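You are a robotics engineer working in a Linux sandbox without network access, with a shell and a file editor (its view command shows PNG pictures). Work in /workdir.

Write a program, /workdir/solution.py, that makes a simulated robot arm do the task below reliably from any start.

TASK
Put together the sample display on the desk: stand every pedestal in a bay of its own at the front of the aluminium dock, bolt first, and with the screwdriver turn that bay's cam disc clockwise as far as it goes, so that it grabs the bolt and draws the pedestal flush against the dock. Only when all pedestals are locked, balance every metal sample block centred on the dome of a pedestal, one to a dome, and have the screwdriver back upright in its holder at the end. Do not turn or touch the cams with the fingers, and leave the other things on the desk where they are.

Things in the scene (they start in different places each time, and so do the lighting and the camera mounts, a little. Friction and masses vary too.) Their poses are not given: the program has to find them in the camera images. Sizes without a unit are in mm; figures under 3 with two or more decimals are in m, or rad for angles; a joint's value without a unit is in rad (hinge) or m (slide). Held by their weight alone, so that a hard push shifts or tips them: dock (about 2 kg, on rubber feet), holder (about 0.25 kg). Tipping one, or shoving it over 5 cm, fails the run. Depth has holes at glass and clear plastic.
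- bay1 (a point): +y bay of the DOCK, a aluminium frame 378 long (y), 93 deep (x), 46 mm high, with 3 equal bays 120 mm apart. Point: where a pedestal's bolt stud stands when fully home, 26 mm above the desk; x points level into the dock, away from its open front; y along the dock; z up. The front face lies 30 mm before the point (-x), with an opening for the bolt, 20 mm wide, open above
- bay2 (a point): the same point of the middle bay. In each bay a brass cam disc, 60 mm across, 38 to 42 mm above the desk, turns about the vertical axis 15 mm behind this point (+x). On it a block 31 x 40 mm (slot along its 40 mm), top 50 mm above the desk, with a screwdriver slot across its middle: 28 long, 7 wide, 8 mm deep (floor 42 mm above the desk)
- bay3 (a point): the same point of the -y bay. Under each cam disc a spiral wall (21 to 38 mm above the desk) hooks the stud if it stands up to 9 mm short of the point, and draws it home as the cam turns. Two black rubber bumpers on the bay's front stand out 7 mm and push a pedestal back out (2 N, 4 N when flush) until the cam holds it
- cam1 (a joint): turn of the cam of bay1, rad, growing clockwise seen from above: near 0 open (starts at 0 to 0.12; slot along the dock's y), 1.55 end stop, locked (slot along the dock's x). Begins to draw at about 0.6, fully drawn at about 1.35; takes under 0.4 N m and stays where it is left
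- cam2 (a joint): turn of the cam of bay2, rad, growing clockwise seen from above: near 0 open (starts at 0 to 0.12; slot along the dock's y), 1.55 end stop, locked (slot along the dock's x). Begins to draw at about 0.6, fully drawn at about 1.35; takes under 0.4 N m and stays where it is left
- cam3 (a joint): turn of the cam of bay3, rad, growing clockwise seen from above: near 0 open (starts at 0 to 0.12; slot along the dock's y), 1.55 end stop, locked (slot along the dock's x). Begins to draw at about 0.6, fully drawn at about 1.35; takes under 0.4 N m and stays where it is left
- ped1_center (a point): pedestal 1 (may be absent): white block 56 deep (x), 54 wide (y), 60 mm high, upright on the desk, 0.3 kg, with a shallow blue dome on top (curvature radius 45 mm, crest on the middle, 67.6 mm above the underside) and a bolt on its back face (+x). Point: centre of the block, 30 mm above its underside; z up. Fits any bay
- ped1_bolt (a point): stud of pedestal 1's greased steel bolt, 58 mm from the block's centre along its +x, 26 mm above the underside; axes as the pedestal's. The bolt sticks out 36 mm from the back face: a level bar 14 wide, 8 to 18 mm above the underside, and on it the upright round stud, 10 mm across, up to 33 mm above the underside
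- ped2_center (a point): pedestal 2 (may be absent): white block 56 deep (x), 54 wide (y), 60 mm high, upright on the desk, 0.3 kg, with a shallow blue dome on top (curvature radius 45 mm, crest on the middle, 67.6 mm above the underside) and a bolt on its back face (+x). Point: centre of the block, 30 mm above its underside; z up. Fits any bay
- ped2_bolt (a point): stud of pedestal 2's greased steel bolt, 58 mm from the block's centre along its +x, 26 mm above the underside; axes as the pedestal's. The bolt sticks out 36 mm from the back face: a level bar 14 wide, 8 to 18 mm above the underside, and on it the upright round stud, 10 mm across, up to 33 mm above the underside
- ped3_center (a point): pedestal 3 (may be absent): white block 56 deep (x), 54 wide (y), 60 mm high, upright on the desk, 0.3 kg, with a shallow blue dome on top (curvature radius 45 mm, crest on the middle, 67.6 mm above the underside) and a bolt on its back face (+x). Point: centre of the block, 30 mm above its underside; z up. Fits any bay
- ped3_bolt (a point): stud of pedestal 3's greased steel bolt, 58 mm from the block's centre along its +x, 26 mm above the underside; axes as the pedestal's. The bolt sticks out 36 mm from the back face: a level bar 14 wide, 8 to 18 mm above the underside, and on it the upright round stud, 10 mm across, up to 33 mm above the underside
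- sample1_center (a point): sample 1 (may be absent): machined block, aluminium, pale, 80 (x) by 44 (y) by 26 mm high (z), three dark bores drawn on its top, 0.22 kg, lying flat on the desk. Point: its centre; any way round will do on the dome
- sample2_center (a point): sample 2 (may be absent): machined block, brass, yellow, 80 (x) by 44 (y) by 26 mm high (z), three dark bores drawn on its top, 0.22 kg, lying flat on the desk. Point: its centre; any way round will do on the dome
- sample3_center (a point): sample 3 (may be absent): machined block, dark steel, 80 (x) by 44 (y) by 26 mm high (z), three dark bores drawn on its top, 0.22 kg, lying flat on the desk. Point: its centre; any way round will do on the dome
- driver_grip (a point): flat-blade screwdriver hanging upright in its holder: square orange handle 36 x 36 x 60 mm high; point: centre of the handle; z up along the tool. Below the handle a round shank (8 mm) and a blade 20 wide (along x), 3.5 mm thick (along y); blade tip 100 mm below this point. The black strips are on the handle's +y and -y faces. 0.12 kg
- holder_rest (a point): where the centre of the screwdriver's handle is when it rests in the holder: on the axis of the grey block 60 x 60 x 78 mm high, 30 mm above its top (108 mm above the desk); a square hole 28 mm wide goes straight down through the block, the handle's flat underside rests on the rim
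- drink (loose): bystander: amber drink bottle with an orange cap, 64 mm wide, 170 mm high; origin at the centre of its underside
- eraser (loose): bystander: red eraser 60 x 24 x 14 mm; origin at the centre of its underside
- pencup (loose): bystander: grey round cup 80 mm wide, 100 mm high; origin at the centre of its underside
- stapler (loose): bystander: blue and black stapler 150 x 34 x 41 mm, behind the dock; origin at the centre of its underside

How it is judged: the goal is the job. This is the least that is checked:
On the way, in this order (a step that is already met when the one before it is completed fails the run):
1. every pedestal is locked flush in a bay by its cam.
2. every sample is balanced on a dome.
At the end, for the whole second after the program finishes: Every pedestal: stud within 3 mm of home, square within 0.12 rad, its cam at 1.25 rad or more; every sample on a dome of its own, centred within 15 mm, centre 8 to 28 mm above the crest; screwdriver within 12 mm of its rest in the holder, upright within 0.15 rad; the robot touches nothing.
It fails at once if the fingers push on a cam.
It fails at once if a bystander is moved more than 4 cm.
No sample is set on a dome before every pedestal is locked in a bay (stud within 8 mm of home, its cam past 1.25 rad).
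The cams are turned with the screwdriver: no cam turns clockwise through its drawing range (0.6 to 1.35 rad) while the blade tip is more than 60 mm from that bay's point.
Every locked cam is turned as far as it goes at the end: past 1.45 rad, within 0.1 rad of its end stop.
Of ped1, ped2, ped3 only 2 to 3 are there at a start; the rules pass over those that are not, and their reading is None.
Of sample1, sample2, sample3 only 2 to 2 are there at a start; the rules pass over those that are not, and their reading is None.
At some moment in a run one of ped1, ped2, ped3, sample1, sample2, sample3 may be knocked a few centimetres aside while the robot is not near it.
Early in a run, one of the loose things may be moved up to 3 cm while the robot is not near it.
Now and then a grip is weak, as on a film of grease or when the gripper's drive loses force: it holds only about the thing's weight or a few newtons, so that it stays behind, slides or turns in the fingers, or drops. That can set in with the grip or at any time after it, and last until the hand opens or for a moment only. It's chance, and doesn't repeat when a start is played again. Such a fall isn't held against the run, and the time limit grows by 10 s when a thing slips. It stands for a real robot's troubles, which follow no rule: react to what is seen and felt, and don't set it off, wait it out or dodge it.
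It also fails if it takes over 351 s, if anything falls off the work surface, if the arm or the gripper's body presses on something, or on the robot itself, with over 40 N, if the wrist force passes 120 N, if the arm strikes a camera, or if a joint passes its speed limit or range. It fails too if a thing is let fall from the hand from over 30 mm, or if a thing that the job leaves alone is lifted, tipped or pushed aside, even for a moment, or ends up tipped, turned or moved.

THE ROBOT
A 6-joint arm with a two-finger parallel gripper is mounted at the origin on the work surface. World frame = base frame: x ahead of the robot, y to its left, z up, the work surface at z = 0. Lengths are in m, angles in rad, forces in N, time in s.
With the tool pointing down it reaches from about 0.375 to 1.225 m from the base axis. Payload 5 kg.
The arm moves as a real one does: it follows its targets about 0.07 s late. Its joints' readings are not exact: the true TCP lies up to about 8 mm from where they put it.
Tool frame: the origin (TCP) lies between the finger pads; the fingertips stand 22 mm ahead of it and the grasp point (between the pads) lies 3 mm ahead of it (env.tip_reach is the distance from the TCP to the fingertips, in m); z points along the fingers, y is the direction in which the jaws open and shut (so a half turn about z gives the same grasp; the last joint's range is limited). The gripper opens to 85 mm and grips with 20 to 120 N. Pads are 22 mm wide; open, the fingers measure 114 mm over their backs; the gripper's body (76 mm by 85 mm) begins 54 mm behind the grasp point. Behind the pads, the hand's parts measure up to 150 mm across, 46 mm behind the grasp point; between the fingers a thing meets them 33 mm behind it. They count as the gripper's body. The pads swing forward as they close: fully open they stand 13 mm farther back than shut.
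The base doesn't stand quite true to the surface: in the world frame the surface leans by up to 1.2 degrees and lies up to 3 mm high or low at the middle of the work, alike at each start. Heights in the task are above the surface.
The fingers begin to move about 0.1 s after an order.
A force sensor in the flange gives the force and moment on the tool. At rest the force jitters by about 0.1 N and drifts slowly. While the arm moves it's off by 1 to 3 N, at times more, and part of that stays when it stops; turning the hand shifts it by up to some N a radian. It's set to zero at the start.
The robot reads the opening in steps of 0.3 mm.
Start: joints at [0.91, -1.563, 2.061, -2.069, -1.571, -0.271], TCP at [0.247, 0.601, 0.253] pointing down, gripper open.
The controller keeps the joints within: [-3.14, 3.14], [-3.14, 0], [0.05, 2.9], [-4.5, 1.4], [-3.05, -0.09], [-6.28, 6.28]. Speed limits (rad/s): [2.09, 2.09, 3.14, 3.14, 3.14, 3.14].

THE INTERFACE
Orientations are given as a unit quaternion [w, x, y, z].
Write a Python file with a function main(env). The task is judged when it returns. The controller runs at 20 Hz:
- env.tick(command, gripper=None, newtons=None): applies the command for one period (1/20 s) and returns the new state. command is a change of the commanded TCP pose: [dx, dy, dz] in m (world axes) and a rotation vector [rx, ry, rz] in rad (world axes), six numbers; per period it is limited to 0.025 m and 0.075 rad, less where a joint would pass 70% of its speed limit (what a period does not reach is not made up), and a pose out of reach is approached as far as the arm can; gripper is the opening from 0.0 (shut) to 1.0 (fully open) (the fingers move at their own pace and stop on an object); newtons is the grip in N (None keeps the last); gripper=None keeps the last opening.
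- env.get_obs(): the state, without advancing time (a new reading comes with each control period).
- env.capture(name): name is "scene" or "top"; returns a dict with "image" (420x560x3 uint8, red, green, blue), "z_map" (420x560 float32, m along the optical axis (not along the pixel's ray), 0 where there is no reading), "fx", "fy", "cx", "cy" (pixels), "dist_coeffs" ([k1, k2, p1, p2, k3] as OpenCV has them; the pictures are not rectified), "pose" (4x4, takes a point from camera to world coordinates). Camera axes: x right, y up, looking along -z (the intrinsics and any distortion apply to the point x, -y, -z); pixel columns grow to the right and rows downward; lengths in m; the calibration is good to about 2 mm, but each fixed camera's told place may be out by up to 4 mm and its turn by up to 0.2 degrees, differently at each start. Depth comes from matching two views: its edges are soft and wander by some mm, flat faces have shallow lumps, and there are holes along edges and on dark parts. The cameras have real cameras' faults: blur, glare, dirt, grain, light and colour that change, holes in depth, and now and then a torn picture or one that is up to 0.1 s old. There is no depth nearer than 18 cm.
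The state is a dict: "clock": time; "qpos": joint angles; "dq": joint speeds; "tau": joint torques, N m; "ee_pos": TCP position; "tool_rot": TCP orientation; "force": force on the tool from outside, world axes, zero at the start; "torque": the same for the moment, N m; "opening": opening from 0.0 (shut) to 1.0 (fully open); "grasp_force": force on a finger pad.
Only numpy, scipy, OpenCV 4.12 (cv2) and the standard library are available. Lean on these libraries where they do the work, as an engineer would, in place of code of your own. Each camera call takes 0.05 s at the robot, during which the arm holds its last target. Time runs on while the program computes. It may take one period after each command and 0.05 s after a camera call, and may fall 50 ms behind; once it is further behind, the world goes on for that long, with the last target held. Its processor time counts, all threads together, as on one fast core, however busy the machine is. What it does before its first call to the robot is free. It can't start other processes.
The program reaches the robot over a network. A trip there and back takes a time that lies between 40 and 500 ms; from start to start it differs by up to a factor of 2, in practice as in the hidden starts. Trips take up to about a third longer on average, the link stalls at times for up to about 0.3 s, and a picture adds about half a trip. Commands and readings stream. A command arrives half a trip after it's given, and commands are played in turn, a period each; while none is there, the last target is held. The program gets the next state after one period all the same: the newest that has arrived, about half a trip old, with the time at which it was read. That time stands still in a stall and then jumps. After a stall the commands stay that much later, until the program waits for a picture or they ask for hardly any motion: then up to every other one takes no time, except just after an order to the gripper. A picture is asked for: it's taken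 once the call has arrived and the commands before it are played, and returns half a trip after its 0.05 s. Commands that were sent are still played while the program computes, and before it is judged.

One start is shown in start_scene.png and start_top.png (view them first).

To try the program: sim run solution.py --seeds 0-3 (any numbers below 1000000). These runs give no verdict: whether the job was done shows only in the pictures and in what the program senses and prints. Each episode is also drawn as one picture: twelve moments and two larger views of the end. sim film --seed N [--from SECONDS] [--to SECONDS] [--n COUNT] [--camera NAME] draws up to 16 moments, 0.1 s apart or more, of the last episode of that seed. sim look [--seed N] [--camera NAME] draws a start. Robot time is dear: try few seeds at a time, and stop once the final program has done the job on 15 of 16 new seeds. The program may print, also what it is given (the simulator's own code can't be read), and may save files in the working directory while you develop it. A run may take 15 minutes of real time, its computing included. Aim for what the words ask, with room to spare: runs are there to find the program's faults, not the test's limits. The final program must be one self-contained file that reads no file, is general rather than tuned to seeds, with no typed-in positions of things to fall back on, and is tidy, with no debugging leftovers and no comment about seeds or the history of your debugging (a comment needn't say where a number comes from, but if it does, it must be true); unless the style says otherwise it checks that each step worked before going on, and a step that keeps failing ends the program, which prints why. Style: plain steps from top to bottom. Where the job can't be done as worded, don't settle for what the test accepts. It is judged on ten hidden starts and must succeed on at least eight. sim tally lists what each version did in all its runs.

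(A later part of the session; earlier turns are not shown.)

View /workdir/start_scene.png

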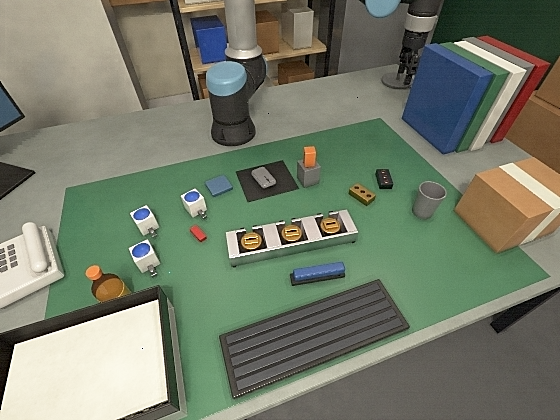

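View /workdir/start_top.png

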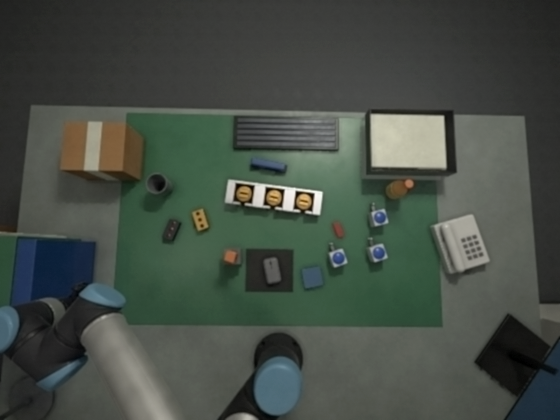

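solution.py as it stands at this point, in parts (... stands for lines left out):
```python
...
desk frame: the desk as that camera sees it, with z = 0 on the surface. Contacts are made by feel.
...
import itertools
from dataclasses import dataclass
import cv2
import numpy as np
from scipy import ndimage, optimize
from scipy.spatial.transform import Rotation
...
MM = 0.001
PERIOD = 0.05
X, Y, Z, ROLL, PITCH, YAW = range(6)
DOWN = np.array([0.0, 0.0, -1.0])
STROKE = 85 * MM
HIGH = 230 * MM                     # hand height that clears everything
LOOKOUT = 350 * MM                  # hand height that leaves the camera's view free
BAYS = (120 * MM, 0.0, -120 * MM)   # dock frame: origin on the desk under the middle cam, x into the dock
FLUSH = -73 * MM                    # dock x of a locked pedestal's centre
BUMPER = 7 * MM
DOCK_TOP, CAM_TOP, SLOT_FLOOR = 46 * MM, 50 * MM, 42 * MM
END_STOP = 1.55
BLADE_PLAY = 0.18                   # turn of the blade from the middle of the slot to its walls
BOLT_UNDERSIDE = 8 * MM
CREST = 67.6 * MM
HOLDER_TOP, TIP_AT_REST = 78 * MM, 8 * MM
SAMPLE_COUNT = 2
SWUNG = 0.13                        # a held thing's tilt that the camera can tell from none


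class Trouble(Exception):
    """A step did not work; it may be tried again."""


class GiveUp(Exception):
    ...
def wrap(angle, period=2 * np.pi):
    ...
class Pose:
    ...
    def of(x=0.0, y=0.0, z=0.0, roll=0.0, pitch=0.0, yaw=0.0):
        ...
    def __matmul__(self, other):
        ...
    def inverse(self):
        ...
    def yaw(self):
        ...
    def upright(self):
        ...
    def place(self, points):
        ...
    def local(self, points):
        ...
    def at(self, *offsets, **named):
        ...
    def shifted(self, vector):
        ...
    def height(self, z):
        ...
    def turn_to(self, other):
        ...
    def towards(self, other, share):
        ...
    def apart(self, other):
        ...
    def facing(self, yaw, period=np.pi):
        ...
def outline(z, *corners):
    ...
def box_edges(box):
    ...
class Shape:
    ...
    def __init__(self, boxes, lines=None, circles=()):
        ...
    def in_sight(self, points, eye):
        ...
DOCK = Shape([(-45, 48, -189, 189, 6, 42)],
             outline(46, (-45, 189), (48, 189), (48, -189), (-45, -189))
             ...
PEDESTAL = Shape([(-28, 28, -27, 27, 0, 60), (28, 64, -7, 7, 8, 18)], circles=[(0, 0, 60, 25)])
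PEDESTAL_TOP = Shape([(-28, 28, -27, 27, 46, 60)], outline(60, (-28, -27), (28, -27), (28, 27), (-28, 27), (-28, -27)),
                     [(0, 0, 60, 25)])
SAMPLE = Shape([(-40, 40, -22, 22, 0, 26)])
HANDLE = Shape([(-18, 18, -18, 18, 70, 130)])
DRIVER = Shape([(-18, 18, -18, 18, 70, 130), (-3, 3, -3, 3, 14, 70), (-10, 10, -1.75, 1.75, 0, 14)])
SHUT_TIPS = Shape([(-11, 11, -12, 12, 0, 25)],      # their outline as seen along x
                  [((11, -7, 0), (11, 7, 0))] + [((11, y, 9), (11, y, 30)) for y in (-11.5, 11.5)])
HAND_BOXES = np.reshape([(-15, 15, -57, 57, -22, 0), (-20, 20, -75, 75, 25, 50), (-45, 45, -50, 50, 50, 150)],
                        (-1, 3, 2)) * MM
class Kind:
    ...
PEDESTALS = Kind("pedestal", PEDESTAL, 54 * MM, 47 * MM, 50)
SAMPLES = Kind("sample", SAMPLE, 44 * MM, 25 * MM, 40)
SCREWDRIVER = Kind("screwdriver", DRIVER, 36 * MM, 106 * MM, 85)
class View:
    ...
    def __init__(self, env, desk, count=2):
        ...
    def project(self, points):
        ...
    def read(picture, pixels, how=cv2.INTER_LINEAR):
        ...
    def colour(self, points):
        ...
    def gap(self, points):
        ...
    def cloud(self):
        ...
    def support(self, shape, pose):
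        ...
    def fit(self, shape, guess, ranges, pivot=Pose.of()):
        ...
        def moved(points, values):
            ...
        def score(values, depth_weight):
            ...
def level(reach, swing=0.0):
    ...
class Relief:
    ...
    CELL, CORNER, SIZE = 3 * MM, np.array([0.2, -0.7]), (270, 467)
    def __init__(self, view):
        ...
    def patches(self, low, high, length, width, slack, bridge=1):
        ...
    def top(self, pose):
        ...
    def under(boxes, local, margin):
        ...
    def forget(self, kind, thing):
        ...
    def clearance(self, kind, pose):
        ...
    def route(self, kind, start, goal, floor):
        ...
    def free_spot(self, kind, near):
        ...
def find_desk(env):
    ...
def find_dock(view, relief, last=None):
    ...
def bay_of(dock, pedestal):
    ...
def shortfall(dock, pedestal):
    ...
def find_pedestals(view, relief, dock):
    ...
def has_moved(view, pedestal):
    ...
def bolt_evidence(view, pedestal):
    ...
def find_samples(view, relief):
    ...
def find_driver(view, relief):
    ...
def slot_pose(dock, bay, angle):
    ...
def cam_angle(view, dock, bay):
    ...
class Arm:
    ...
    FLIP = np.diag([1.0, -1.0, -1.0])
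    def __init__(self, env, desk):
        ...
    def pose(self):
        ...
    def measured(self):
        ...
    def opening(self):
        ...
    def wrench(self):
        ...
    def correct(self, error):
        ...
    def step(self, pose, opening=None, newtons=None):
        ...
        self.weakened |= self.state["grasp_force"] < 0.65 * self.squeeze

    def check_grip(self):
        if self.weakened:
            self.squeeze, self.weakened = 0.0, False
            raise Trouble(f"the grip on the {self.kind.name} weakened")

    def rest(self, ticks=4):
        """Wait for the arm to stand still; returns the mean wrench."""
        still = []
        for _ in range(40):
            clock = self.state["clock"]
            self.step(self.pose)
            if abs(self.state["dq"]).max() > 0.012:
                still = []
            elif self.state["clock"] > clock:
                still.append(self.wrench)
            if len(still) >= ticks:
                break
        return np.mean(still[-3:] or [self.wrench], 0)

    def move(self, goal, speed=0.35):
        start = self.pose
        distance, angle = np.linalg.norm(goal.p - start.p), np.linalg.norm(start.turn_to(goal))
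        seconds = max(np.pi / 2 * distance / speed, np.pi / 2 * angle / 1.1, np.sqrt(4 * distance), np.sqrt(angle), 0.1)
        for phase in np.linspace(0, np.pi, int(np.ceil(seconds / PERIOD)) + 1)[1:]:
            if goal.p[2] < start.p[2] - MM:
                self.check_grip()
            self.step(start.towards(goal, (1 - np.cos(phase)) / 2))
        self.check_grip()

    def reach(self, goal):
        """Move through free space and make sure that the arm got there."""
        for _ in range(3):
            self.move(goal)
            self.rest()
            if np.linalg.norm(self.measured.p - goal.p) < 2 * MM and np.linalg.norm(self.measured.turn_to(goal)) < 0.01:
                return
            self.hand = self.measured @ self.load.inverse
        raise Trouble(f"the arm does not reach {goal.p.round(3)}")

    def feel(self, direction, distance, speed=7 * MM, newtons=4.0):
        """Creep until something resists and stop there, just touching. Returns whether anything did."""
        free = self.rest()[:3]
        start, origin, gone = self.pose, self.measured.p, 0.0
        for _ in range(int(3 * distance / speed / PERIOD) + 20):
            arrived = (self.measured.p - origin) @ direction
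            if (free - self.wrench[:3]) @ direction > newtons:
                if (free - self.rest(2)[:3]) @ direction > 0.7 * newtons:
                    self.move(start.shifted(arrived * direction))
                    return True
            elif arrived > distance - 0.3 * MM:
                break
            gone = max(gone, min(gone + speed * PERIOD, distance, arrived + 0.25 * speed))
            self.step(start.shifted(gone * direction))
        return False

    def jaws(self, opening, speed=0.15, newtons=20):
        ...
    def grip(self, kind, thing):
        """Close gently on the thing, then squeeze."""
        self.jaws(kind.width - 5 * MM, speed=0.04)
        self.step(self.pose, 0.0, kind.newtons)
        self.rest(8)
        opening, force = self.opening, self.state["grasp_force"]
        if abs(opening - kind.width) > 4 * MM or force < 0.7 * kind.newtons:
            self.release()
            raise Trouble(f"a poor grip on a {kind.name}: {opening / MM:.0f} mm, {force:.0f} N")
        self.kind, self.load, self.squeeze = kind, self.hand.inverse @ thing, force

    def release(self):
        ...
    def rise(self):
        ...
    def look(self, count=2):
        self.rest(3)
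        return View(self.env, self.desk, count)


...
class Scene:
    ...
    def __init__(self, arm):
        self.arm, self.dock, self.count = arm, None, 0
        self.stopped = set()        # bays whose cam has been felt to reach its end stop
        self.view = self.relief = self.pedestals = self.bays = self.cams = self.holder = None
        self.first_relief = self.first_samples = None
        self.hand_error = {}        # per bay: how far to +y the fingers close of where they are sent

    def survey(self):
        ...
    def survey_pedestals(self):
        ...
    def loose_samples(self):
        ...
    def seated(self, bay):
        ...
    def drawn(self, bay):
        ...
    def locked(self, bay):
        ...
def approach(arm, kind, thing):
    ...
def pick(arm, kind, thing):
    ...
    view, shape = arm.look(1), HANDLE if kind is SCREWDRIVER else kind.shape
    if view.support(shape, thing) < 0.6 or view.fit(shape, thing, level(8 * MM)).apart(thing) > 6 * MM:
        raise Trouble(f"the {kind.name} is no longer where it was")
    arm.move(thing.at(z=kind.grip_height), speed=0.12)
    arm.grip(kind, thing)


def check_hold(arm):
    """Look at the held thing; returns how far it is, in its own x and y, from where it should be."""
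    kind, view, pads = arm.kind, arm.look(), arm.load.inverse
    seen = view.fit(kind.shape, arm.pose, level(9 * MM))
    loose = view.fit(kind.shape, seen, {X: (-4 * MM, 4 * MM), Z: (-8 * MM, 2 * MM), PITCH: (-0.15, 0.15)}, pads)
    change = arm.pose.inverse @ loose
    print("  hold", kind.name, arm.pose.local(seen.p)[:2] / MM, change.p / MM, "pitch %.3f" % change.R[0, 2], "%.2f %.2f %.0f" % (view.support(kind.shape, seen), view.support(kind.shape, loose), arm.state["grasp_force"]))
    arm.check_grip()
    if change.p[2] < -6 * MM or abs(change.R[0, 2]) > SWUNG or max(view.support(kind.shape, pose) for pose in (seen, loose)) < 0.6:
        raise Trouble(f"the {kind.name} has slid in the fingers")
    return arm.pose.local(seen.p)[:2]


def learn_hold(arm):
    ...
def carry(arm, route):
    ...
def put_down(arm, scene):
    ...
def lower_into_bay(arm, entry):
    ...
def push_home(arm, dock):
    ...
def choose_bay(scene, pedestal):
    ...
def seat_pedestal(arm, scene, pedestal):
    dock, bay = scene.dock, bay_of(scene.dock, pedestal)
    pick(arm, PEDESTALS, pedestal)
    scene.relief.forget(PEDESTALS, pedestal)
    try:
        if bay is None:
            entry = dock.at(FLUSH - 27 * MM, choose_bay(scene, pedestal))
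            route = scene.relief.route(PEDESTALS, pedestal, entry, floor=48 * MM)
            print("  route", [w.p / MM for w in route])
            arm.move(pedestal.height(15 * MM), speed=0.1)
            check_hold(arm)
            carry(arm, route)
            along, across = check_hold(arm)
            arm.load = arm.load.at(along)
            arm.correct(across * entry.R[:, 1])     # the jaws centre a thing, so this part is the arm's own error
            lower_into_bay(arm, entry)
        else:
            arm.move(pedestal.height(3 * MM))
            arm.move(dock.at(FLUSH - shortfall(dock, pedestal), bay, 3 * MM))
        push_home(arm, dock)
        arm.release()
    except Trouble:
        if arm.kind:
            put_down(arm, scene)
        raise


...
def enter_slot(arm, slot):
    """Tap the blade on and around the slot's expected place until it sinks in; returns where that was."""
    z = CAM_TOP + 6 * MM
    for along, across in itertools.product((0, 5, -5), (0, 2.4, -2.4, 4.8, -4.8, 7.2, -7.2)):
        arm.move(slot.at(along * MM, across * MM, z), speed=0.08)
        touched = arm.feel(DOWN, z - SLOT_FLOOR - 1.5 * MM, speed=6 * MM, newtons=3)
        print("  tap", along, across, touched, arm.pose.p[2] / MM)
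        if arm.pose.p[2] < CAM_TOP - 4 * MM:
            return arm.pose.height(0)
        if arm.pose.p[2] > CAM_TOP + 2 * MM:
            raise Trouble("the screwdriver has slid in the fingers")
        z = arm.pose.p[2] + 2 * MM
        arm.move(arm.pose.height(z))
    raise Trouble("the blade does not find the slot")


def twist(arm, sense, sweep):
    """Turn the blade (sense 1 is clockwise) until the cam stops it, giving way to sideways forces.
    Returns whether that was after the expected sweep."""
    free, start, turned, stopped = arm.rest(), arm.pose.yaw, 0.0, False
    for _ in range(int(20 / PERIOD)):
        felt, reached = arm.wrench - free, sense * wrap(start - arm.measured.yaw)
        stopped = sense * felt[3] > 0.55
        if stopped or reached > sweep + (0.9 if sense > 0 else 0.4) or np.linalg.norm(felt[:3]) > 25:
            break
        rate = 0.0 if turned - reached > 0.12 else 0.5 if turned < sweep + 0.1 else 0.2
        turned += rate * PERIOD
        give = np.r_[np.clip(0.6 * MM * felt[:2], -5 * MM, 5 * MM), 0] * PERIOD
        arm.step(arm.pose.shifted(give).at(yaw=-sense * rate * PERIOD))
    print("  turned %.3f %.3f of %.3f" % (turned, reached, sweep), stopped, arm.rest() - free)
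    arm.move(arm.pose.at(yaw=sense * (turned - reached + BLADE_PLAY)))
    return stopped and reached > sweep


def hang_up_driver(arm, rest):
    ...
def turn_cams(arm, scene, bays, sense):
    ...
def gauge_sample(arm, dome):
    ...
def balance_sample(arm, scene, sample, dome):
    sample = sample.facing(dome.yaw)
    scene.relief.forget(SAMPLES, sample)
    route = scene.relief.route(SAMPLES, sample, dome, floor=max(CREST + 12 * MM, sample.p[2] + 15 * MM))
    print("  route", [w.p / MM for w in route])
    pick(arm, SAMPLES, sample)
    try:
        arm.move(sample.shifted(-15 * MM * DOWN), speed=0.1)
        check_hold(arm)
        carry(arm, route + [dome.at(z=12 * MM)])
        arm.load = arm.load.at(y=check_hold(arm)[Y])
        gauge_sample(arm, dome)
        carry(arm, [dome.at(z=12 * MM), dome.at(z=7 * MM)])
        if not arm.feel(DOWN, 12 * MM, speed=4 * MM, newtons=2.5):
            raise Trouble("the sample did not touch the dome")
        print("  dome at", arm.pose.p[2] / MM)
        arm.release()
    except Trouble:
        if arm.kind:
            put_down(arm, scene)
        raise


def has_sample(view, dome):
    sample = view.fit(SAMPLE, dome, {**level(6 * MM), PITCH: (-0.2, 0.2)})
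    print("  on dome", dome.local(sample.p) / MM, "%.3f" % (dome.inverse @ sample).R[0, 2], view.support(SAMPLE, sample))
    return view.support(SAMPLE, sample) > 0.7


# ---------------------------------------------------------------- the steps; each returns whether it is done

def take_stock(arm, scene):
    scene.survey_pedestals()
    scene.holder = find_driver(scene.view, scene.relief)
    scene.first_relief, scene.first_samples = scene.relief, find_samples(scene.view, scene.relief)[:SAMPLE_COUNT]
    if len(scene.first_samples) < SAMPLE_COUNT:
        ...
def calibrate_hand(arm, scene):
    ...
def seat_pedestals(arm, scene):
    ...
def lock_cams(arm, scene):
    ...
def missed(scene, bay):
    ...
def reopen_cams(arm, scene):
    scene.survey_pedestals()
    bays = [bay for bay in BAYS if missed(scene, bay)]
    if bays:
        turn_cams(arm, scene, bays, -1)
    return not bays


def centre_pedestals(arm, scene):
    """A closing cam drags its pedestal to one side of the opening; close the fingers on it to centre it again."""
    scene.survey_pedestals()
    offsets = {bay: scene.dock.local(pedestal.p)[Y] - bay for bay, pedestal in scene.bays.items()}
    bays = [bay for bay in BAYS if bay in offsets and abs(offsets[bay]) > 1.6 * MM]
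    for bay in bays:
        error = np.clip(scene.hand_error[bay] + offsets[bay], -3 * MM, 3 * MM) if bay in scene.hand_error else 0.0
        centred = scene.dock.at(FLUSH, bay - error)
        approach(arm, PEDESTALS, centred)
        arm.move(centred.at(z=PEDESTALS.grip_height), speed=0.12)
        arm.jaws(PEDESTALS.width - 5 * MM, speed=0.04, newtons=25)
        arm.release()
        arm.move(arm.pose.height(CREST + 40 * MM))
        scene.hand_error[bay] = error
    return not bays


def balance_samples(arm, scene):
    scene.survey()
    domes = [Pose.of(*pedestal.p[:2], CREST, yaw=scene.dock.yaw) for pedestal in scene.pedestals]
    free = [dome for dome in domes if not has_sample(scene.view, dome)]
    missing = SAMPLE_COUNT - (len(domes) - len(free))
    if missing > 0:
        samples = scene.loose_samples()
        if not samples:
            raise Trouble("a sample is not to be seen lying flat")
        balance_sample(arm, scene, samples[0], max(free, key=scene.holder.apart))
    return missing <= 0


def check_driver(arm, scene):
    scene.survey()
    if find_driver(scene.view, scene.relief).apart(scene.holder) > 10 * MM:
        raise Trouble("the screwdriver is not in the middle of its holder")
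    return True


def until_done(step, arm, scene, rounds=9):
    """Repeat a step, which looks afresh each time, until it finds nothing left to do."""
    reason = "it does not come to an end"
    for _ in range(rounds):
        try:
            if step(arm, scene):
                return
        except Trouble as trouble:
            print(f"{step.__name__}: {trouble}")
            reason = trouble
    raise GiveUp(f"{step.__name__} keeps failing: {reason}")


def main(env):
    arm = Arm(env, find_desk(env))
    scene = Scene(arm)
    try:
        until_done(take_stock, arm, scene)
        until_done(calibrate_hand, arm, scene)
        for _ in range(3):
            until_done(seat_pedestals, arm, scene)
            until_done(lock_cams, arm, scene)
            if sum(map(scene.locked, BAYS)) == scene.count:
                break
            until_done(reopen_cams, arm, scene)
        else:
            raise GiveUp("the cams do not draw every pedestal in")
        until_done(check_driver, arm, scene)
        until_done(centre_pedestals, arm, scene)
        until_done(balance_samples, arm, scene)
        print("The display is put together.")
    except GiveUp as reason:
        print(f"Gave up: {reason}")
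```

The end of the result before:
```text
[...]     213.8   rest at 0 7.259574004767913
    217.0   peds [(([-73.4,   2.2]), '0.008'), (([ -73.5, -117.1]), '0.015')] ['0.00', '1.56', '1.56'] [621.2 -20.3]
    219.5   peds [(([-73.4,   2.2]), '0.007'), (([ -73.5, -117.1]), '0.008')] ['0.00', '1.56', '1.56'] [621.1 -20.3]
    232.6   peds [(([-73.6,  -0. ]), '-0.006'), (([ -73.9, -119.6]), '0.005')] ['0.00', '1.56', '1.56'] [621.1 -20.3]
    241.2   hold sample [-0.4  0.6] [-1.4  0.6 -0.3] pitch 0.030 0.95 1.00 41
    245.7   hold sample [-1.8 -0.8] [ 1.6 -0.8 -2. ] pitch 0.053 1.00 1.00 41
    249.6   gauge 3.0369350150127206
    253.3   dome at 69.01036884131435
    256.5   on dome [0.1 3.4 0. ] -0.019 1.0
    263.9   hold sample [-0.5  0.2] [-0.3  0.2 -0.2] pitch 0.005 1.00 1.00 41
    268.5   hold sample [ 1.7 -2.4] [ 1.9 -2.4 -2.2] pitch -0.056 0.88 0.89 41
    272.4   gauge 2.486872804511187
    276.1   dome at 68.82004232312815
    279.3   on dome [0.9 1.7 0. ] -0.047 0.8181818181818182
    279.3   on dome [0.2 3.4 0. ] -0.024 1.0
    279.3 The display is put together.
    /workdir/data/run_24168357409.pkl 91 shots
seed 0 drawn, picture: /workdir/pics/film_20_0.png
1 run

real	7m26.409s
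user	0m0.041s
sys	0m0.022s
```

```bash
cd /workdir; cp solution.py v3.py; python3 - <<'E'
import re
s=open('solution.py').read()
s=re.sub(r'^ *print\("  .*\n','',s,flags=re.M)
def rep(a,b):
    global s
    assert a in s,a
    s=s.replace(a,b)
def between(a,b,new):
    global s
    i=s.index(a); j=s.index(b,i); s=s[:i]+new+s[j:]
rep("SWUNG = 0.13 ","SWUNG = 0.17 ")
rep("        touched = arm.feel(DOWN, z","        arm.feel(DOWN, z")
rep("    def move(self, goal, speed=0.35):",'''    def settle(self):
        """Wait for the arm to arrive where it was last sent; returns the mean wrench there."""
        for _ in range(30):
            if np.linalg.norm(self.measured.p - self.pose.p) < 0.8 * MM:
                break
            self.step(self.pose)
        return self.rest(3)

    def move(self, goal, speed=0.35):''')
rep("            self.move(goal)\n            self.rest()\n","            self.move(goal)\n            self.settle()\n")
rep("free = self.rest()[:3]","free = self.settle()[:3]")
rep("        self.rest(3)\n        return View","        self.settle()\n        return View")
rep("def rest(self, ticks=4):","def rest(self, ticks):")
rep("arm.rest(), arm.pose.yaw","arm.settle(), arm.pose.yaw")
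rep("""        self.rest(8)
""","""        for _ in range(20):
            if self.state["grasp_force"] < 0.7 * kind.newtons:
                self.step(self.pose)
        self.rest(3)
""")
rep("""        arm.load = arm.load.at(y=check_hold(arm)[Y])
""","""        check_hold(arm)
""")
rep("        self.hand_error = {}        # per bay: how far to +y the fingers close of where they are sent\n",
    "        self.centres = {}           # per bay: where the hand was sent to centre the pedestal\n")
between("def has_sample","# ---------------------------------------------------------------- the steps",'''def sample_on(view, dome):
    """The pose of the sample balanced on a dome, or None."""
    sample = view.fit(SAMPLE, dome, {**level(10 * MM), PITCH: (-0.15, 0.15)})
    return sample if view.support(SAMPLE, sample) > 0.5 and sample.apart(dome) < 11 * MM else None


''')
between("def centre_pedestals","def check_driver",'''def centre_pedestals(arm, scene):
    """A closing cam drags its pedestal to one side of the opening; close the fingers on it to centre it again."""
    scene.survey_pedestals()
    offsets = {bay: scene.dock.local(scene.bays[bay].p)[Y] - bay for bay in BAYS if bay in scene.bays}
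    bays = [bay for bay, offset in offsets.items() if bay not in scene.centres or abs(offset) > 1.6 * MM]
    for bay in bays:
        centre = scene.centres[bay].at(y=-offsets[bay] / 2) if bay in scene.centres else scene.dock.at(FLUSH, bay)
        approach(arm, PEDESTALS, centre)
        arm.move(centre.at(z=PEDESTALS.grip_height), speed=0.12)
        arm.jaws(PEDESTALS.width - 5 * MM, speed=0.04, newtons=25)
        arm.release()
        arm.move(arm.pose.height(CREST + 40 * MM))
        scene.centres[bay] = centre
    return not bays


def balance_samples(arm, scene):
    """The hand goes where it centred a pedestal, so the jaws centre the sample over the dome in the same way."""
    scene.survey()
    free = [bay for bay, pedestal in scene.bays.items() if not sample_on(scene.view, pedestal.height(CREST))]
    if len(scene.bays) - len(free) >= SAMPLE_COUNT:
        return True
    samples = scene.loose_samples()
    if not samples:
        raise Trouble("a sample is not to be seen lying flat")
    dome = max((scene.centres[bay] for bay in free), key=scene.holder.apart).height(CREST)
    balance_sample(arm, scene, samples[0], dome)
    return False


''')
rep("def until_done",'''def report(scene):
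    for bay, pedestal in sorted(scene.bays.items(), reverse=True):
        sample = sample_on(scene.view, pedestal.height(CREST))
        print(f"bay {BAYS.index(bay) + 1}: cam at {scene.cams[bay]:.2f} rad, "
              f"pedestal {pedestal.apart(scene.dock.at(FLUSH, bay)) / MM:.1f} mm from home, "
              + (f"sample {sample.apart(pedestal) / MM:.1f} mm off centre" if sample else "no sample"))
    print(f"The display is put together; the screwdriver is {scene.driver.apart(scene.holder) / MM:.1f} mm from its rest.")


def until_done''')
rep("""        print("The display is put together.")
""","""        until_done(check_driver, arm, scene)
        report(scene)
""")
rep("""    if find_driver(scene.view, scene.relief).apart(scene.holder) > 10 * MM:""","""    scene.driver = find_driver(scene.view, scene.relief)
    if scene.driver.apart(scene.holder) > 10 * MM:""")
open('solution.py','w').write(s)
E
cat solution.py; awk 'length>120' solution.py | wc -l
```

```text
"""Lock the pedestals in the dock with the screwdriver, then balance the samples on their domes.

Things are found in the scene camera's depth and pinned down on its colour edges. All poses are in the
desk frame: the desk as that camera sees it, with z = 0 on the surface. Contacts are made by feel.
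"""
import itertools
from dataclasses import dataclass

import cv2
import numpy as np
from scipy import ndimage, optimize
from scipy.spatial.transform import Rotation

cv2.setNumThreads(1)

MM = 0.001
PERIOD = 0.05
X, Y, Z, ROLL, PITCH, YAW = range(6)
DOWN = np.array([0.0, 0.0, -1.0])

STROKE = 85 * MM
HIGH = 230 * MM                     # hand height that clears everything
LOOKOUT = 350 * MM                  # hand height that leaves the camera's view free
BAYS = (120 * MM, 0.0, -120 * MM)   # dock frame: origin on the desk under the middle cam, x into the dock
FLUSH = -73 * MM                    # dock x of a locked pedestal's centre
BUMPER = 7 * MM
DOCK_TOP, CAM_TOP, SLOT_FLOOR = 46 * MM, 50 * MM, 42 * MM
END_STOP = 1.55
BLADE_PLAY = 0.18                   # turn of the blade from the middle of the slot to its walls
BOLT_UNDERSIDE = 8 * MM
CREST = 67.6 * MM
HOLDER_TOP, TIP_AT_REST = 78 * MM, 8 * MM
SAMPLE_COUNT = 2
SWUNG = 0.17                        # a held thing's tilt that the camera can tell from none


class Trouble(Exception):
    """A step did not work; it may be tried again."""


class GiveUp(Exception):
    """The job cannot go on."""


# ---------------------------------------------------------------- geometry

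def wrap(angle, period=2 * np.pi):
    return (angle + period / 2) % period - period / 2


@dataclass
class Pose:
    p: np.ndarray
    R: np.ndarray

    @staticmethod
    def of(x=0.0, y=0.0, z=0.0, roll=0.0, pitch=0.0, yaw=0.0):
        return Pose(np.array([x, y, z], float), Rotation.from_euler("xyz", [roll, pitch, yaw]).as_matrix())

    def __matmul__(self, other):
        return Pose(self.place(other.p), self.R @ other.R)

    @property
    def inverse(self):
        return Pose(-self.p @ self.R, self.R.T)

    @property
    def yaw(self):
        return np.arctan2(self.R[1, 0], self.R[0, 0])

    @property
    def upright(self):
        return Pose.of(*self.p, yaw=self.yaw)

    def place(self, points):
        return points @ self.R.T + self.p

    def local(self, points):
        return (points - self.p) @ self.R

    def at(self, *offsets, **named):
        """This pose moved along and about its own axes."""
        return self @ Pose.of(*offsets, **named)

    def shifted(self, vector):
        return Pose(self.p + vector, self.R)

    def height(self, z):
        return Pose(np.r_[self.p[:2], z], self.R)

    def turn_to(self, other):
        return Rotation.from_matrix(other.R @ self.R.T).as_rotvec()

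    def towards(self, other, share):
        turn = Rotation.from_rotvec(share * self.turn_to(other)).as_matrix()
        return Pose(self.p + share * (other.p - self.p), turn @ self.R)

    def apart(self, other):
        return np.linalg.norm((other.p - self.p)[:2])

    def facing(self, yaw, period=np.pi):
        """Of this pose's turns by multiples of the period, the one nearest to the yaw."""
        return self.at(yaw=yaw + wrap(self.yaw - yaw, period) - self.yaw)


def outline(z, *corners):
    return [((*a, z), (*b, z)) for a, b in zip(corners, corners[1:])]


def box_edges(box):
    corners = list(itertools.product(box[0:2], box[2:4], box[4:6]))
    return [(a, b) for a, b in itertools.combinations(corners, 2) if np.count_nonzero(np.subtract(a, b)) == 1]


class Shape:
    """Points on the faces and edges of a thing, given in mm as boxes (x0, x1, y0, y1, z0, z1),
    lines (the boxes' edges unless given) and level circles (x, y, z, radius)."""

    def __init__(self, boxes, lines=None, circles=()):
        self.boxes = np.reshape(boxes, (-1, 3, 2)) * MM
        faces, edges, tangents = [], [], []
        for box, axis, side in itertools.product(np.reshape(boxes, (-1, 3, 2)), range(3), range(2)):
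            spans = [np.linspace(lo, hi, max(1, int((hi - lo) / 9)) + 2)[1:-1] for lo, hi in box]
            spans[axis] = [box[axis, side]]
            faces += itertools.product(*spans)
        for a, b in np.array(lines or [edge for box in boxes for edge in box_edges(box)], float):
            length = np.linalg.norm(b - a)
            points = np.linspace(a, b, max(1, int(length / 3)) + 2)[1:-1]
            edges += list(points)
            tangents += [(b - a) / length] * len(points)
        for x, y, z, radius in circles:
            for angle in np.arange(0, 2 * np.pi, 2 / radius):
                edges.append((x + radius * np.cos(angle), y + radius * np.sin(angle), z))
                tangents.append((-np.sin(angle), np.cos(angle), 0))
        self.faces, self.edges, self.tangents = np.array(faces) * MM, np.array(edges) * MM, np.array(tangents)

    def in_sight(self, points, eye):
        """Which of the points the shape itself does not hide from the eye."""
        hits = (self.boxes - points[:, None, :, None]) / (eye - points)[:, None, :, None]
        enter, leave = hits.min(3).max(2), hits.max(3).min(2)
        return ~(leave > np.maximum(enter, 0) + 2e-4).any(1)


DOCK = Shape([(-45, 48, -189, 189, 6, 42)],
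             outline(46, (-45, 189), (48, 189), (48, -189), (-45, -189))
             + [line for y in (120, 0, -120)
                for line in outline(46, (-39, y + 39), (37, y + 39), (37, y - 39), (-39, y - 39))],
             [(0, y, 42, 30) for y in (120, 0, -120)])
PEDESTAL = Shape([(-28, 28, -27, 27, 0, 60), (28, 64, -7, 7, 8, 18)], circles=[(0, 0, 60, 25)])
PEDESTAL_TOP = Shape([(-28, 28, -27, 27, 46, 60)], outline(60, (-28, -27), (28, -27), (28, 27), (-28, 27), (-28, -27)),
                     [(0, 0, 60, 25)])
SAMPLE = Shape([(-40, 40, -22, 22, 0, 26)])
HANDLE = Shape([(-18, 18, -18, 18, 70, 130)])
DRIVER = Shape([(-18, 18, -18, 18, 70, 130), (-3, 3, -3, 3, 14, 70), (-10, 10, -1.75, 1.75, 0, 14)])
SHUT_TIPS = Shape([(-11, 11, -12, 12, 0, 25)],      # their outline as seen along x
                  [((11, -7, 0), (11, 7, 0))] + [((11, y, 9), (11, y, 30)) for y in (-11.5, 11.5)])
HAND_BOXES = np.reshape([(-15, 15, -57, 57, -22, 0), (-20, 20, -75, 75, 25, 50), (-45, 45, -50, 50, 50, 150)],
                        (-1, 3, 2)) * MM


@dataclass
class Kind:
    """How a kind of thing is held. A thing's origin is the middle of its underside, or the blade's tip."""
    name: str
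    shape: Shape
    width: float
    grip_height: float
    newtons: float


PEDESTALS = Kind("pedestal", PEDESTAL, 54 * MM, 47 * MM, 50)
SAMPLES = Kind("sample", SAMPLE, 44 * MM, 25 * MM, 40)
SCREWDRIVER = Kind("screwdriver", DRIVER, 36 * MM, 106 * MM, 85)


# ---------------------------------------------------------------- seeing

class View:
    """A few pictures from the scene camera, merged."""

    def __init__(self, env, desk, count=2):
        shots = [env.capture("scene") for _ in range(count)]
        first = shots[0]
        self.focal, self.centre = np.array([first["fx"], first["fy"]]), np.array([first["cx"], first["cy"]])
        self.camera = desk.inverse @ Pose(first["pose"][:3, 3], first["pose"][:3, :3])
        self.image = cv2.GaussianBlur(np.mean([s["image"] for s in shots], 0, "f4"), (0, 0), 0.6)
        depths = np.array([s["z_map"] for s in shots])
        self.depth = (depths.sum(0) / np.where(depths.any(0), (depths > 0).sum(0), np.nan)).astype("f4")

    def project(self, points):
        q = self.camera.local(points)
        return self.centre + self.focal * q[..., :2] * [1, -1] / -q[..., 2:], -q[..., 2]

    @staticmethod
    def read(picture, pixels, how=cv2.INTER_LINEAR):
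        values = cv2.remap(picture, pixels.reshape(-1, *pixels.shape[-2:]).astype("f4"), None, how)
        return values.reshape(pixels.shape[:-1] + picture.shape[2:])

    def colour(self, points):
        return self.read(self.image, self.project(points)[0])

    def gap(self, points):
        """How far behind each point the camera sees a surface."""
        pixels, depth = self.project(points)
        return self.read(self.depth, pixels, cv2.INTER_NEAREST) - depth

    def cloud(self):
        """The point seen by each pixel; nan where there is none or the depth jumps."""
        depth = np.where(np.hypot(*np.gradient(self.depth)) < 25 * MM, self.depth, np.nan)
        v, u = np.indices(depth.shape, "f4")
        (fx, fy), (cx, cy) = self.focal.tolist(), self.centre.tolist()
        points = np.dstack([(u - cx) / fx * depth, (cy - v) / fy * depth, -depth])
        return cv2.transform(points, np.c_[self.camera.R, self.camera.p])

    def support(self, shape, pose):
        """The share of the shape's unhidden surface that the depth confirms."""
        gap = self.gap(pose.place(shape.faces[shape.in_sight(shape.faces, pose.local(self.camera.p))]))
        on, behind = np.sum(abs(gap) < 10 * MM), np.sum(gap >= 10 * MM)
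        return on / max(on + behind, 0.3 * len(gap))

    def fit(self, shape, guess, ranges, pivot=Pose.of()):
        """The pose that best matches edges and depth, within the ranges {axis: (low, high)} around the guess.
        Turns are about the pivot, a pose in the shape's frame."""
        eye = guess.local(self.camera.p)
        seen = shape.in_sight(shape.edges, eye) & ~(self.gap(guess.place(shape.edges)) < -30 * MM)
        if seen.sum() < 8:
            return guess
        edges, faces = shape.edges[seen], shape.faces[shape.in_sight(shape.faces, eye)]
        along = np.subtract(*self.project(guess.place(np.array([edges + MM * shape.tangents[seen], edges])))[0])
        across = 0.6 * along[:, ::-1] * [1, -1] / np.linalg.norm(along, axis=1, keepdims=True)
        axes, (low, high) = list(ranges), np.array(list(ranges.values()), float).T
        radius = np.linalg.norm(pivot.local(edges), axis=1).max()
        step = np.array([2 * MM if axis <= Z else 3 * MM / radius for axis in axes])

        def moved(points, values):
            full = np.zeros((len(values), 6))
            full[:, axes] = values
            turns = Rotation.from_euler("xyz", full[:, 3:]).as_matrix()
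            return (guess @ pivot).place(pivot.local(points) @ turns.transpose(0, 2, 1) + full[:, None, :3])

        def score(values, depth_weight):
            pixels = self.project(moved(edges, values))[0]
            contrast = np.linalg.norm(self.read(self.image, pixels + across) - self.read(self.image, pixels - across), axis=2)
            match = np.nan_to_num(np.exp(-(self.gap(moved(faces, values)) / (6 * MM)) ** 2))
            return np.sqrt(contrast + 5).mean(1) + depth_weight * match.mean(1)

        spans = [np.linspace(lo, hi, int(np.ceil((hi - lo) / s)) + 1) for lo, hi, s in zip(low, high, step)]
        grid = np.array(list(itertools.product(*spans)))
        start = grid[np.concatenate([score(part, 4) for part in np.array_split(grid, len(grid) // 40 + 1)]).argmax()] / step
        best = optimize.minimize(lambda v: -score(v[None] * step, 4 if Z in axes else 0)[0], start, method="Nelder-Mead",
                                 bounds=optimize.Bounds(low / step - 1, high / step + 1),
                                 options=dict(initial_simplex=np.vstack([start, start + 0.4 * np.eye(len(axes))]),
                                              xatol=0.03, fatol=0.003))
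        full = np.zeros(6)
        full[axes] = best.x * step
        return guess @ pivot @ Pose.of(*full) @ pivot.inverse


def level(reach, swing=0.0):
    """Search ranges for a thing that stays level."""
    ranges = {X: (-reach, reach), Y: (-reach, reach)}
    return {**ranges, YAW: (-swing, swing)} if swing else ranges


class Relief:
    """A height map of the desk."""
    CELL, CORNER, SIZE = 3 * MM, np.array([0.2, -0.7]), (270, 467)

    def __init__(self, view):
        cloud = view.cloud()
        v, u = np.nonzero((abs(cloud[:-1, :-1] - [0.6, 0, 0.102]) < [0.4, 0.7, 0.098]).all(2))
        self.seen = cloud[v, u]
        points = np.vstack([(cloud[v, u] + cloud[v + dv, u + du]) / 2 for dv in (0, 1) for du in (0, 1)])
        points = points[np.isfinite(points[:, 2])]
        cells = ((points[:, :2] - self.CORNER) / self.CELL).round().astype(int)
        keep = ((cells >= 0) & (cells < self.SIZE)).all(1)
        height = np.zeros(self.SIZE, "f4")
        np.maximum.at(height, tuple(cells[keep].T), points[keep, 2].astype("f4"))
        self.height = cv2.medianBlur(height, 3)
        raised = np.argwhere(self.height[::2, ::2] > 6 * MM) * 2
        self.points = np.c_[raised * self.CELL + self.CORNER, self.height[tuple(raised.T)]]

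    def patches(self, low, high, length, width, slack, bridge=1):
        """Poses, x along the longer side, of the patches of about this size whose tops lie between two heights."""
        mask = ndimage.binary_opening((self.height > low * MM) & (self.height < high * MM), np.ones((2, 2)))
        mask = ndimage.binary_closing(mask, np.ones((bridge, bridge)))
        found = []
        for contour in cv2.findContours(mask.astype("u1"), cv2.RETR_EXTERNAL, cv2.CHAIN_APPROX_SIMPLE)[0]:
            corners = cv2.boxPoints(cv2.minAreaRect(contour[:, 0, ::-1].copy())) * self.CELL + self.CORNER
            short, long = sorted(np.diff(corners[:3], axis=0), key=np.linalg.norm)
            if (abs((np.linalg.norm([long, short], axis=1) + self.CELL) / MM - [length, width]) < slack).all():
                found.append(Pose.of(*corners.mean(0), yaw=wrap(np.arctan2(long[1], long[0]), np.pi)))
        return found

    def top(self, pose):
        """The height around a place."""
        i, j = ((pose.p[:2] - self.CORNER) / self.CELL).round().astype(int).clip(3, np.array(self.SIZE) - 4)
        return np.median(self.height[i - 3:i + 4, j - 3:j + 4])

    @staticmethod
    def under(boxes, local, margin):
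        """For each box, which of the points lie within the margin of its footprint."""
        return ((local[:, :2] > boxes[:, None, :2, 0] - margin) & (local[:, :2] < boxes[:, None, :2, 1] + margin)).all(2)

    def forget(self, kind, thing):
        """Take a thing that is about to be carried off the list of obstacles."""
        self.points = self.points[~self.under(kind.shape.boxes, thing.local(self.points), 22 * MM).any(0)]

    def clearance(self, kind, pose):
        """The least height at which a held thing and the hand clear everything at this place."""
        boxes = np.vstack([kind.shape.boxes, HAND_BOXES + [[0], [0], [kind.grip_height]]])
        local = pose.upright.height(0).local(self.points[(abs(self.points[:, :2] - pose.p[:2]) < 0.11).all(1)])
        return np.max(local[:, 2] - boxes[:, 2, :1] + 3 * MM, where=self.under(boxes, local, 12 * MM), initial=0)

    def route(self, kind, start, goal, floor):
        """Waypoints that carry a thing from start to goal, low but clear of everything else."""
        start = start.upright
        sideways = np.cross(DOWN, goal.p - start.p) / max(start.apart(goal), MM)
        options = []
        for detour in (0, 0.05, -0.05, 0.1, -0.1):
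            corners = [start, start.towards(goal, 0.5).shifted(detour * sideways), goal] if detour else [start, goal]
< truncated lines 322-669 >
...arm, route):
    for waypoint in route:
        arm.move(waypoint, speed=0.25)
    arm.reach(route[-1])


def put_down(arm, scene):
    """After trouble, stand the held thing on the desk close by, so that it can be gripped afresh."""
    learn_hold(arm)
    if not (arm.kind is PEDESTALS and bay_of(scene.dock, arm.pose) is not None and shortfall(scene.dock, arm.pose) < 23 * MM):
        spot = scene.relief.free_spot(arm.kind, arm.pose)
        carry(arm, scene.relief.route(arm.kind, arm.pose, spot, max(arm.pose.p[2], 15 * MM)) + [spot.height(15 * MM)])
    arm.feel(DOWN, 28 * MM, speed=8 * MM, newtons=2)
    arm.release()


# ---------------------------------------------------------------- pedestals

def lower_into_bay(arm, entry):
    """Lower the bolt into the bay's opening from above; if it lands on the wall, try to either side."""
    above = DOCK_TOP - BOLT_UNDERSIDE + 6 * MM
    for sideways in (0, 2.5, -2.5, 5, -5):
        arm.move(entry.at(0, sideways * MM, above), speed=0.1)
        if not arm.feel(DOWN, 10 * MM):
            arm.move(arm.pose.height(7 * MM), speed=0.06)
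            return
        arm.move(arm.pose.height(above))
    raise Trouble("the bolt does not go into the opening")


def push_home(arm, dock):
    """Slide the pedestal in and leave it barely pressing the bumpers, so that they do not throw it back."""
    inwards = dock.R[:, 0]
    if not arm.feel(DOWN, arm.pose.p[2] + 5 * MM, speed=5 * MM):
        raise Trouble("the pedestal did not touch the desk")
    arm.move(arm.pose.at(z=1.5 * MM))
    arm.move(arm.pose.shifted((shortfall(dock, arm.pose) - BUMPER - 7 * MM) * inwards), speed=0.03)
    if not arm.feel(inwards, 12 * MM, speed=5 * MM, newtons=1.3):
        raise Trouble("the pedestal did not meet the bumpers")
    arm.move(arm.pose.shifted(0.6 * MM * inwards + 1.2 * MM * DOWN))


def choose_bay(scene, pedestal):
    """Of the free bays, those farthest from the holder are used, and the one farthest from the pedestal first."""
    places = {bay: scene.dock.at(FLUSH, bay) for bay in BAYS if bay not in scene.bays}
    needed = sum(bay_of(scene.dock, other) is None for other in scene.pedestals)
    roomy = sorted(places, key=lambda bay: -scene.holder.apart(places[bay]))[:needed]
    return max(roomy, key=lambda bay: pedestal.apart(places[bay]))


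def seat_pedestal(arm, scene, pedestal):
    dock, bay = scene.dock, bay_of(scene.dock, pedestal)
    pick(arm, PEDESTALS, pedestal)
    scene.relief.forget(PEDESTALS, pedestal)
    try:
        if bay is None:
            entry = dock.at(FLUSH - 27 * MM, choose_bay(scene, pedestal))
            route = scene.relief.route(PEDESTALS, pedestal, entry, floor=48 * MM)
            arm.move(pedestal.height(15 * MM), speed=0.1)
            check_hold(arm)
            carry(arm, route)
            along, across = check_hold(arm)
            arm.load = arm.load.at(along)
            arm.correct(across * entry.R[:, 1])     # the jaws centre a thing, so this part is the arm's own error
            lower_into_bay(arm, entry)
        else:
            arm.move(pedestal.height(3 * MM))
            arm.move(dock.at(FLUSH - shortfall(dock, pedestal), bay, 3 * MM))
        push_home(arm, dock)
        arm.release()
    except Trouble:
        if arm.kind:
            put_down(arm, scene)
        raise


# ---------------------------------------------------------------- cams

def enter_slot(arm, slot):
    """Tap the blade on and around the slot's expected place until it sinks in; returns where that was."""
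    z = CAM_TOP + 6 * MM
    for along, across in itertools.product((0, 5, -5), (0, 2.4, -2.4, 4.8, -4.8, 7.2, -7.2)):
        arm.move(slot.at(along * MM, across * MM, z), speed=0.08)
        arm.feel(DOWN, z - SLOT_FLOOR - 1.5 * MM, speed=6 * MM, newtons=3)
        if arm.pose.p[2] < CAM_TOP - 4 * MM:
            return arm.pose.height(0)
        if arm.pose.p[2] > CAM_TOP + 2 * MM:
            raise Trouble("the screwdriver has slid in the fingers")
        z = arm.pose.p[2] + 2 * MM
        arm.move(arm.pose.height(z))
    raise Trouble("the blade does not find the slot")


def twist(arm, sense, sweep):
    """Turn the blade (sense 1 is clockwise) until the cam stops it, giving way to sideways forces.
    Returns whether that was after the expected sweep."""
    free, start, turned, stopped = arm.settle(), arm.pose.yaw, 0.0, False
    for _ in range(int(20 / PERIOD)):
        felt, reached = arm.wrench - free, sense * wrap(start - arm.measured.yaw)
        stopped = sense * felt[3] > 0.55
        if stopped or reached > sweep + (0.9 if sense > 0 else 0.4) or np.linalg.norm(felt[:3]) > 25:
            break
        rate = 0.0 if turned - reached > 0.12 else 0.5 if turned < sweep + 0.1 else 0.2
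        turned += rate * PERIOD
        give = np.r_[np.clip(0.6 * MM * felt[:2], -5 * MM, 5 * MM), 0] * PERIOD
        arm.step(arm.pose.shifted(give).at(yaw=-sense * rate * PERIOD))
    arm.move(arm.pose.at(yaw=sense * (turned - reached + BLADE_PLAY)))
    return stopped and reached > sweep


def hang_up_driver(arm, rest):
    """Put the screwdriver back as it was found; if the blade lands on the holder's rim, try to either side."""
    above = HOLDER_TOP + 10 * MM
    arm.move(arm.pose.height(max(above + 8 * MM, arm.pose.p[2])), speed=0.1)
    carry(arm, [rest.height(arm.pose.p[2])])
    for x in (0, 5, -5, 10, -10):
        arm.move(rest.at(x * MM).height(above), speed=0.1)
        if not arm.feel(DOWN, 18 * MM, speed=10 * MM, newtons=3):
            arm.move(arm.pose.height(TIP_AT_REST + 12 * MM), speed=0.08)
            arm.feel(DOWN, 24 * MM, newtons=3)
            arm.release()
            return
        arm.move(arm.pose.height(above))
    raise GiveUp("the blade does not go into the holder")


def turn_cams(arm, scene, bays, sense):
    """Fetch the screwdriver, turn these bays' cams shut (sense 1) or open (-1), and hang it up again."""
    driver, dock, clear = find_driver(scene.view, scene.relief), scene.dock, CAM_TOP + 12 * MM
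    pick(arm, SCREWDRIVER, driver)
    try:
        arm.move(driver.height(HOLDER_TOP + 16 * MM), speed=0.12)
        check_hold(arm)
        plate = dock.at(0, np.copysign(60 * MM, bays[0]), yaw=np.pi / 2 - scene.cams[bays[0]])
        carry(arm, [plate.height(arm.pose.p[2]), plate.height(DOCK_TOP + 10 * MM)])
        if not arm.feel(DOWN, 16 * MM, newtons=3):
            raise Trouble("the blade did not touch the dock")
        arm.load = arm.load.at(z=DOCK_TOP - arm.pose.p[2])
        arm.move(arm.pose.height(clear))
        aim = np.zeros(3)
        for bay in bays:
            if sense > 0 and has_moved(arm.look(1), scene.bays[bay]):
                continue
            slot = slot_pose(dock, bay, scene.cams[bay]).shifted(aim)
            arm.move(slot.height(clear), speed=0.25)
            aim = aim + enter_slot(arm, slot).p - slot.p
            scene.stopped.discard(bay)
            if twist(arm, sense, END_STOP - scene.cams[bay] if sense > 0 else scene.cams[bay]) and sense > 0:
                scene.stopped.add(bay)
            arm.move(arm.pose.height(clear), speed=0.06)
        hang_up_driver(arm, driver)
    except Trouble:
        if arm.kind:
            arm.squeeze, arm.weakened = 0.0, False
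            arm.move(arm.pose.height(max(arm.pose.p[2], HOLDER_TOP + 35 * MM)), speed=0.15)
            learn_hold(arm)
            hang_up_driver(arm, driver)
        raise


# ---------------------------------------------------------------- samples

def gauge_sample(arm, dome):
    """Touch the held sample's end against the pedestal's front, to know where along x it sits in the fingers."""
    touching = dome.at(-(28 + 40) * MM).height(46 * MM)
    start = touching.at(-12 * MM)
    carry(arm, [start.height(arm.pose.p[2]), start])
    if not arm.feel(dome.R[:, 0], 22 * MM, speed=5 * MM, newtons=1.5):
        raise Trouble("the sample did not touch the pedestal")
    error = arm.pose.local(touching.p)[0]
    arm.load = arm.load.at(error)
    arm.move(arm.pose.at(-4 * MM))
    arm.move(arm.pose.height(CREST + 12 * MM), speed=0.15)


def balance_sample(arm, scene, sample, dome):
    sample = sample.facing(dome.yaw)
    scene.relief.forget(SAMPLES, sample)
    route = scene.relief.route(SAMPLES, sample, dome, floor=max(CREST + 12 * MM, sample.p[2] + 15 * MM))
    pick(arm, SAMPLES, sample)
    try:
        arm.move(sample.shifted(-15 * MM * DOWN), speed=0.1)
        check_hold(arm)
        carry(arm, route + [dome.at(z=12 * MM)])
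        check_hold(arm)
        gauge_sample(arm, dome)
        carry(arm, [dome.at(z=12 * MM), dome.at(z=7 * MM)])
        if not arm.feel(DOWN, 12 * MM, speed=4 * MM, newtons=2.5):
            raise Trouble("the sample did not touch the dome")
        arm.release()
    except Trouble:
        if arm.kind:
            put_down(arm, scene)
        raise


def sample_on(view, dome):
    """The pose of the sample balanced on a dome, or None."""
    sample = view.fit(SAMPLE, dome, {**level(10 * MM), PITCH: (-0.15, 0.15)})
    return sample if view.support(SAMPLE, sample) > 0.5 and sample.apart(dome) < 11 * MM else None


# ---------------------------------------------------------------- the steps; each returns whether it is done

def take_stock(arm, scene):
    scene.survey_pedestals()
    scene.holder = find_driver(scene.view, scene.relief)
    scene.first_relief, scene.first_samples = scene.relief, find_samples(scene.view, scene.relief)[:SAMPLE_COUNT]
    if len(scene.first_samples) < SAMPLE_COUNT:
        raise Trouble("not every sample is to be seen")
    return True


def calibrate_hand(arm, scene):
    """Tie the arm to the camera: look at the shut fingertips before the dock, and touch the desk with them."""
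    tips, spot = arm.env.tip_reach, scene.dock.at(-100 * MM).p
    towards = scene.view.camera.p - spot
    spot = Pose.of(*spot, yaw=np.arctan2(towards[1], towards[0]))
    arm.step(arm.pose, 0.0, 20)
    arm.move(spot.height(HIGH))
    arm.reach(spot.height(tips + 35 * MM))
    view, expected = arm.look(3), arm.pose.at(z=-tips)
    arm.move(arm.pose.height(tips + 15 * MM), speed=0.08)
    if not arm.feel(DOWN, 30 * MM, speed=2.5 * MM):
        raise Trouble("the fingertips did not find the desk")
    seen = view.fit(SHUT_TIPS, expected.at(z=tips - arm.pose.p[2]), level(14 * MM))
    if view.support(SHUT_TIPS, seen) < 0.5:
        arm.rise()
        raise Trouble("the fingertips are not to be seen")
    arm.correct(seen.p - expected.p)
    return True


def seat_pedestals(arm, scene):
    scene.survey_pedestals()
    waiting = [pedestal for pedestal in scene.pedestals if not scene.seated(bay_of(scene.dock, pedestal))]
    if waiting:
        seat_pedestal(arm, scene, min(waiting, key=scene.dock.apart))
    return not waiting


def lock_cams(arm, scene):
    scene.survey_pedestals()
    bays = [bay for bay in BAYS if scene.seated(bay) and not scene.locked(bay) and not missed(scene, bay)]
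    if bays:
        turn_cams(arm, scene, bays, 1)
    return not bays


def missed(scene, bay):
    """Whether the bay's cam has been turned without drawing a pedestal in."""
    angle = scene.cams[bay]
    return angle > 0.3 and not (scene.drawn(bay) if angle > 1.35 else scene.seated(bay))


def reopen_cams(arm, scene):
    scene.survey_pedestals()
    bays = [bay for bay in BAYS if missed(scene, bay)]
    if bays:
        turn_cams(arm, scene, bays, -1)
    return not bays


def centre_pedestals(arm, scene):
    """A closing cam drags its pedestal to one side of the opening; close the fingers on it to centre it again."""
    scene.survey_pedestals()
    offsets = {bay: scene.dock.local(scene.bays[bay].p)[Y] - bay for bay in BAYS if bay in scene.bays}
    bays = [bay for bay, offset in offsets.items() if bay not in scene.centres or abs(offset) > 1.6 * MM]
    for bay in bays:
        centre = scene.centres[bay].at(y=-offsets[bay] / 2) if bay in scene.centres else scene.dock.at(FLUSH, bay)
        approach(arm, PEDESTALS, centre)
        arm.move(centre.at(z=PEDESTALS.grip_height), speed=0.12)
        arm.jaws(PEDESTALS.width - 5 * MM, speed=0.04, newtons=25)
        arm.release()
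        arm.move(arm.pose.height(CREST + 40 * MM))
        scene.centres[bay] = centre
    return not bays


def balance_samples(arm, scene):
    """The hand goes where it centred a pedestal, so the jaws centre the sample over the dome in the same way."""
    scene.survey()
    free = [bay for bay, pedestal in scene.bays.items() if not sample_on(scene.view, pedestal.height(CREST))]
    if len(scene.bays) - len(free) >= SAMPLE_COUNT:
        return True
    samples = scene.loose_samples()
    if not samples:
        raise Trouble("a sample is not to be seen lying flat")
    dome = max((scene.centres[bay] for bay in free), key=scene.holder.apart).height(CREST)
    balance_sample(arm, scene, samples[0], dome)
    return False


def check_driver(arm, scene):
    scene.survey()
    scene.driver = find_driver(scene.view, scene.relief)
    if scene.driver.apart(scene.holder) > 10 * MM:
        raise Trouble("the screwdriver is not in the middle of its holder")
    return True


def report(scene):
    for bay, pedestal in sorted(scene.bays.items(), reverse=True):
        sample = sample_on(scene.view, pedestal.height(CREST))
        print(f"bay {BAYS.index(bay) + 1}: cam at {scene.cams[bay]:.2f} rad, "
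              f"pedestal {pedestal.apart(scene.dock.at(FLUSH, bay)) / MM:.1f} mm from home, "
              + (f"sample {sample.apart(pedestal) / MM:.1f} mm off centre" if sample else "no sample"))
    print(f"The display is put together; the screwdriver is {scene.driver.apart(scene.holder) / MM:.1f} mm from its rest.")


def until_done(step, arm, scene, rounds=9):
    """Repeat a step, which looks afresh each time, until it finds nothing left to do."""
    reason = "it does not come to an end"
    for _ in range(rounds):
        try:
            if step(arm, scene):
                return
        except Trouble as trouble:
            print(f"{step.__name__}: {trouble}")
            reason = trouble
    raise GiveUp(f"{step.__name__} keeps failing: {reason}")


def main(env):
    arm = Arm(env, find_desk(env))
    scene = Scene(arm)
    try:
        until_done(take_stock, arm, scene)
        until_done(calibrate_hand, arm, scene)
        for _ in range(3):
            until_done(seat_pedestals, arm, scene)
            until_done(lock_cams, arm, scene)
            if sum(map(scene.locked, BAYS)) == scene.count:
                break
            until_done(reopen_cams, arm, scene)
        else:
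            raise GiveUp("the cams do not draw every pedestal in")
        until_done(check_driver, arm, scene)
        until_done(centre_pedestals, arm, scene)
        until_done(balance_samples, arm, scene)
        until_done(check_driver, arm, scene)
        report(scene)
    except GiveUp as reason:
        print(f"Gave up: {reason}")
9
```

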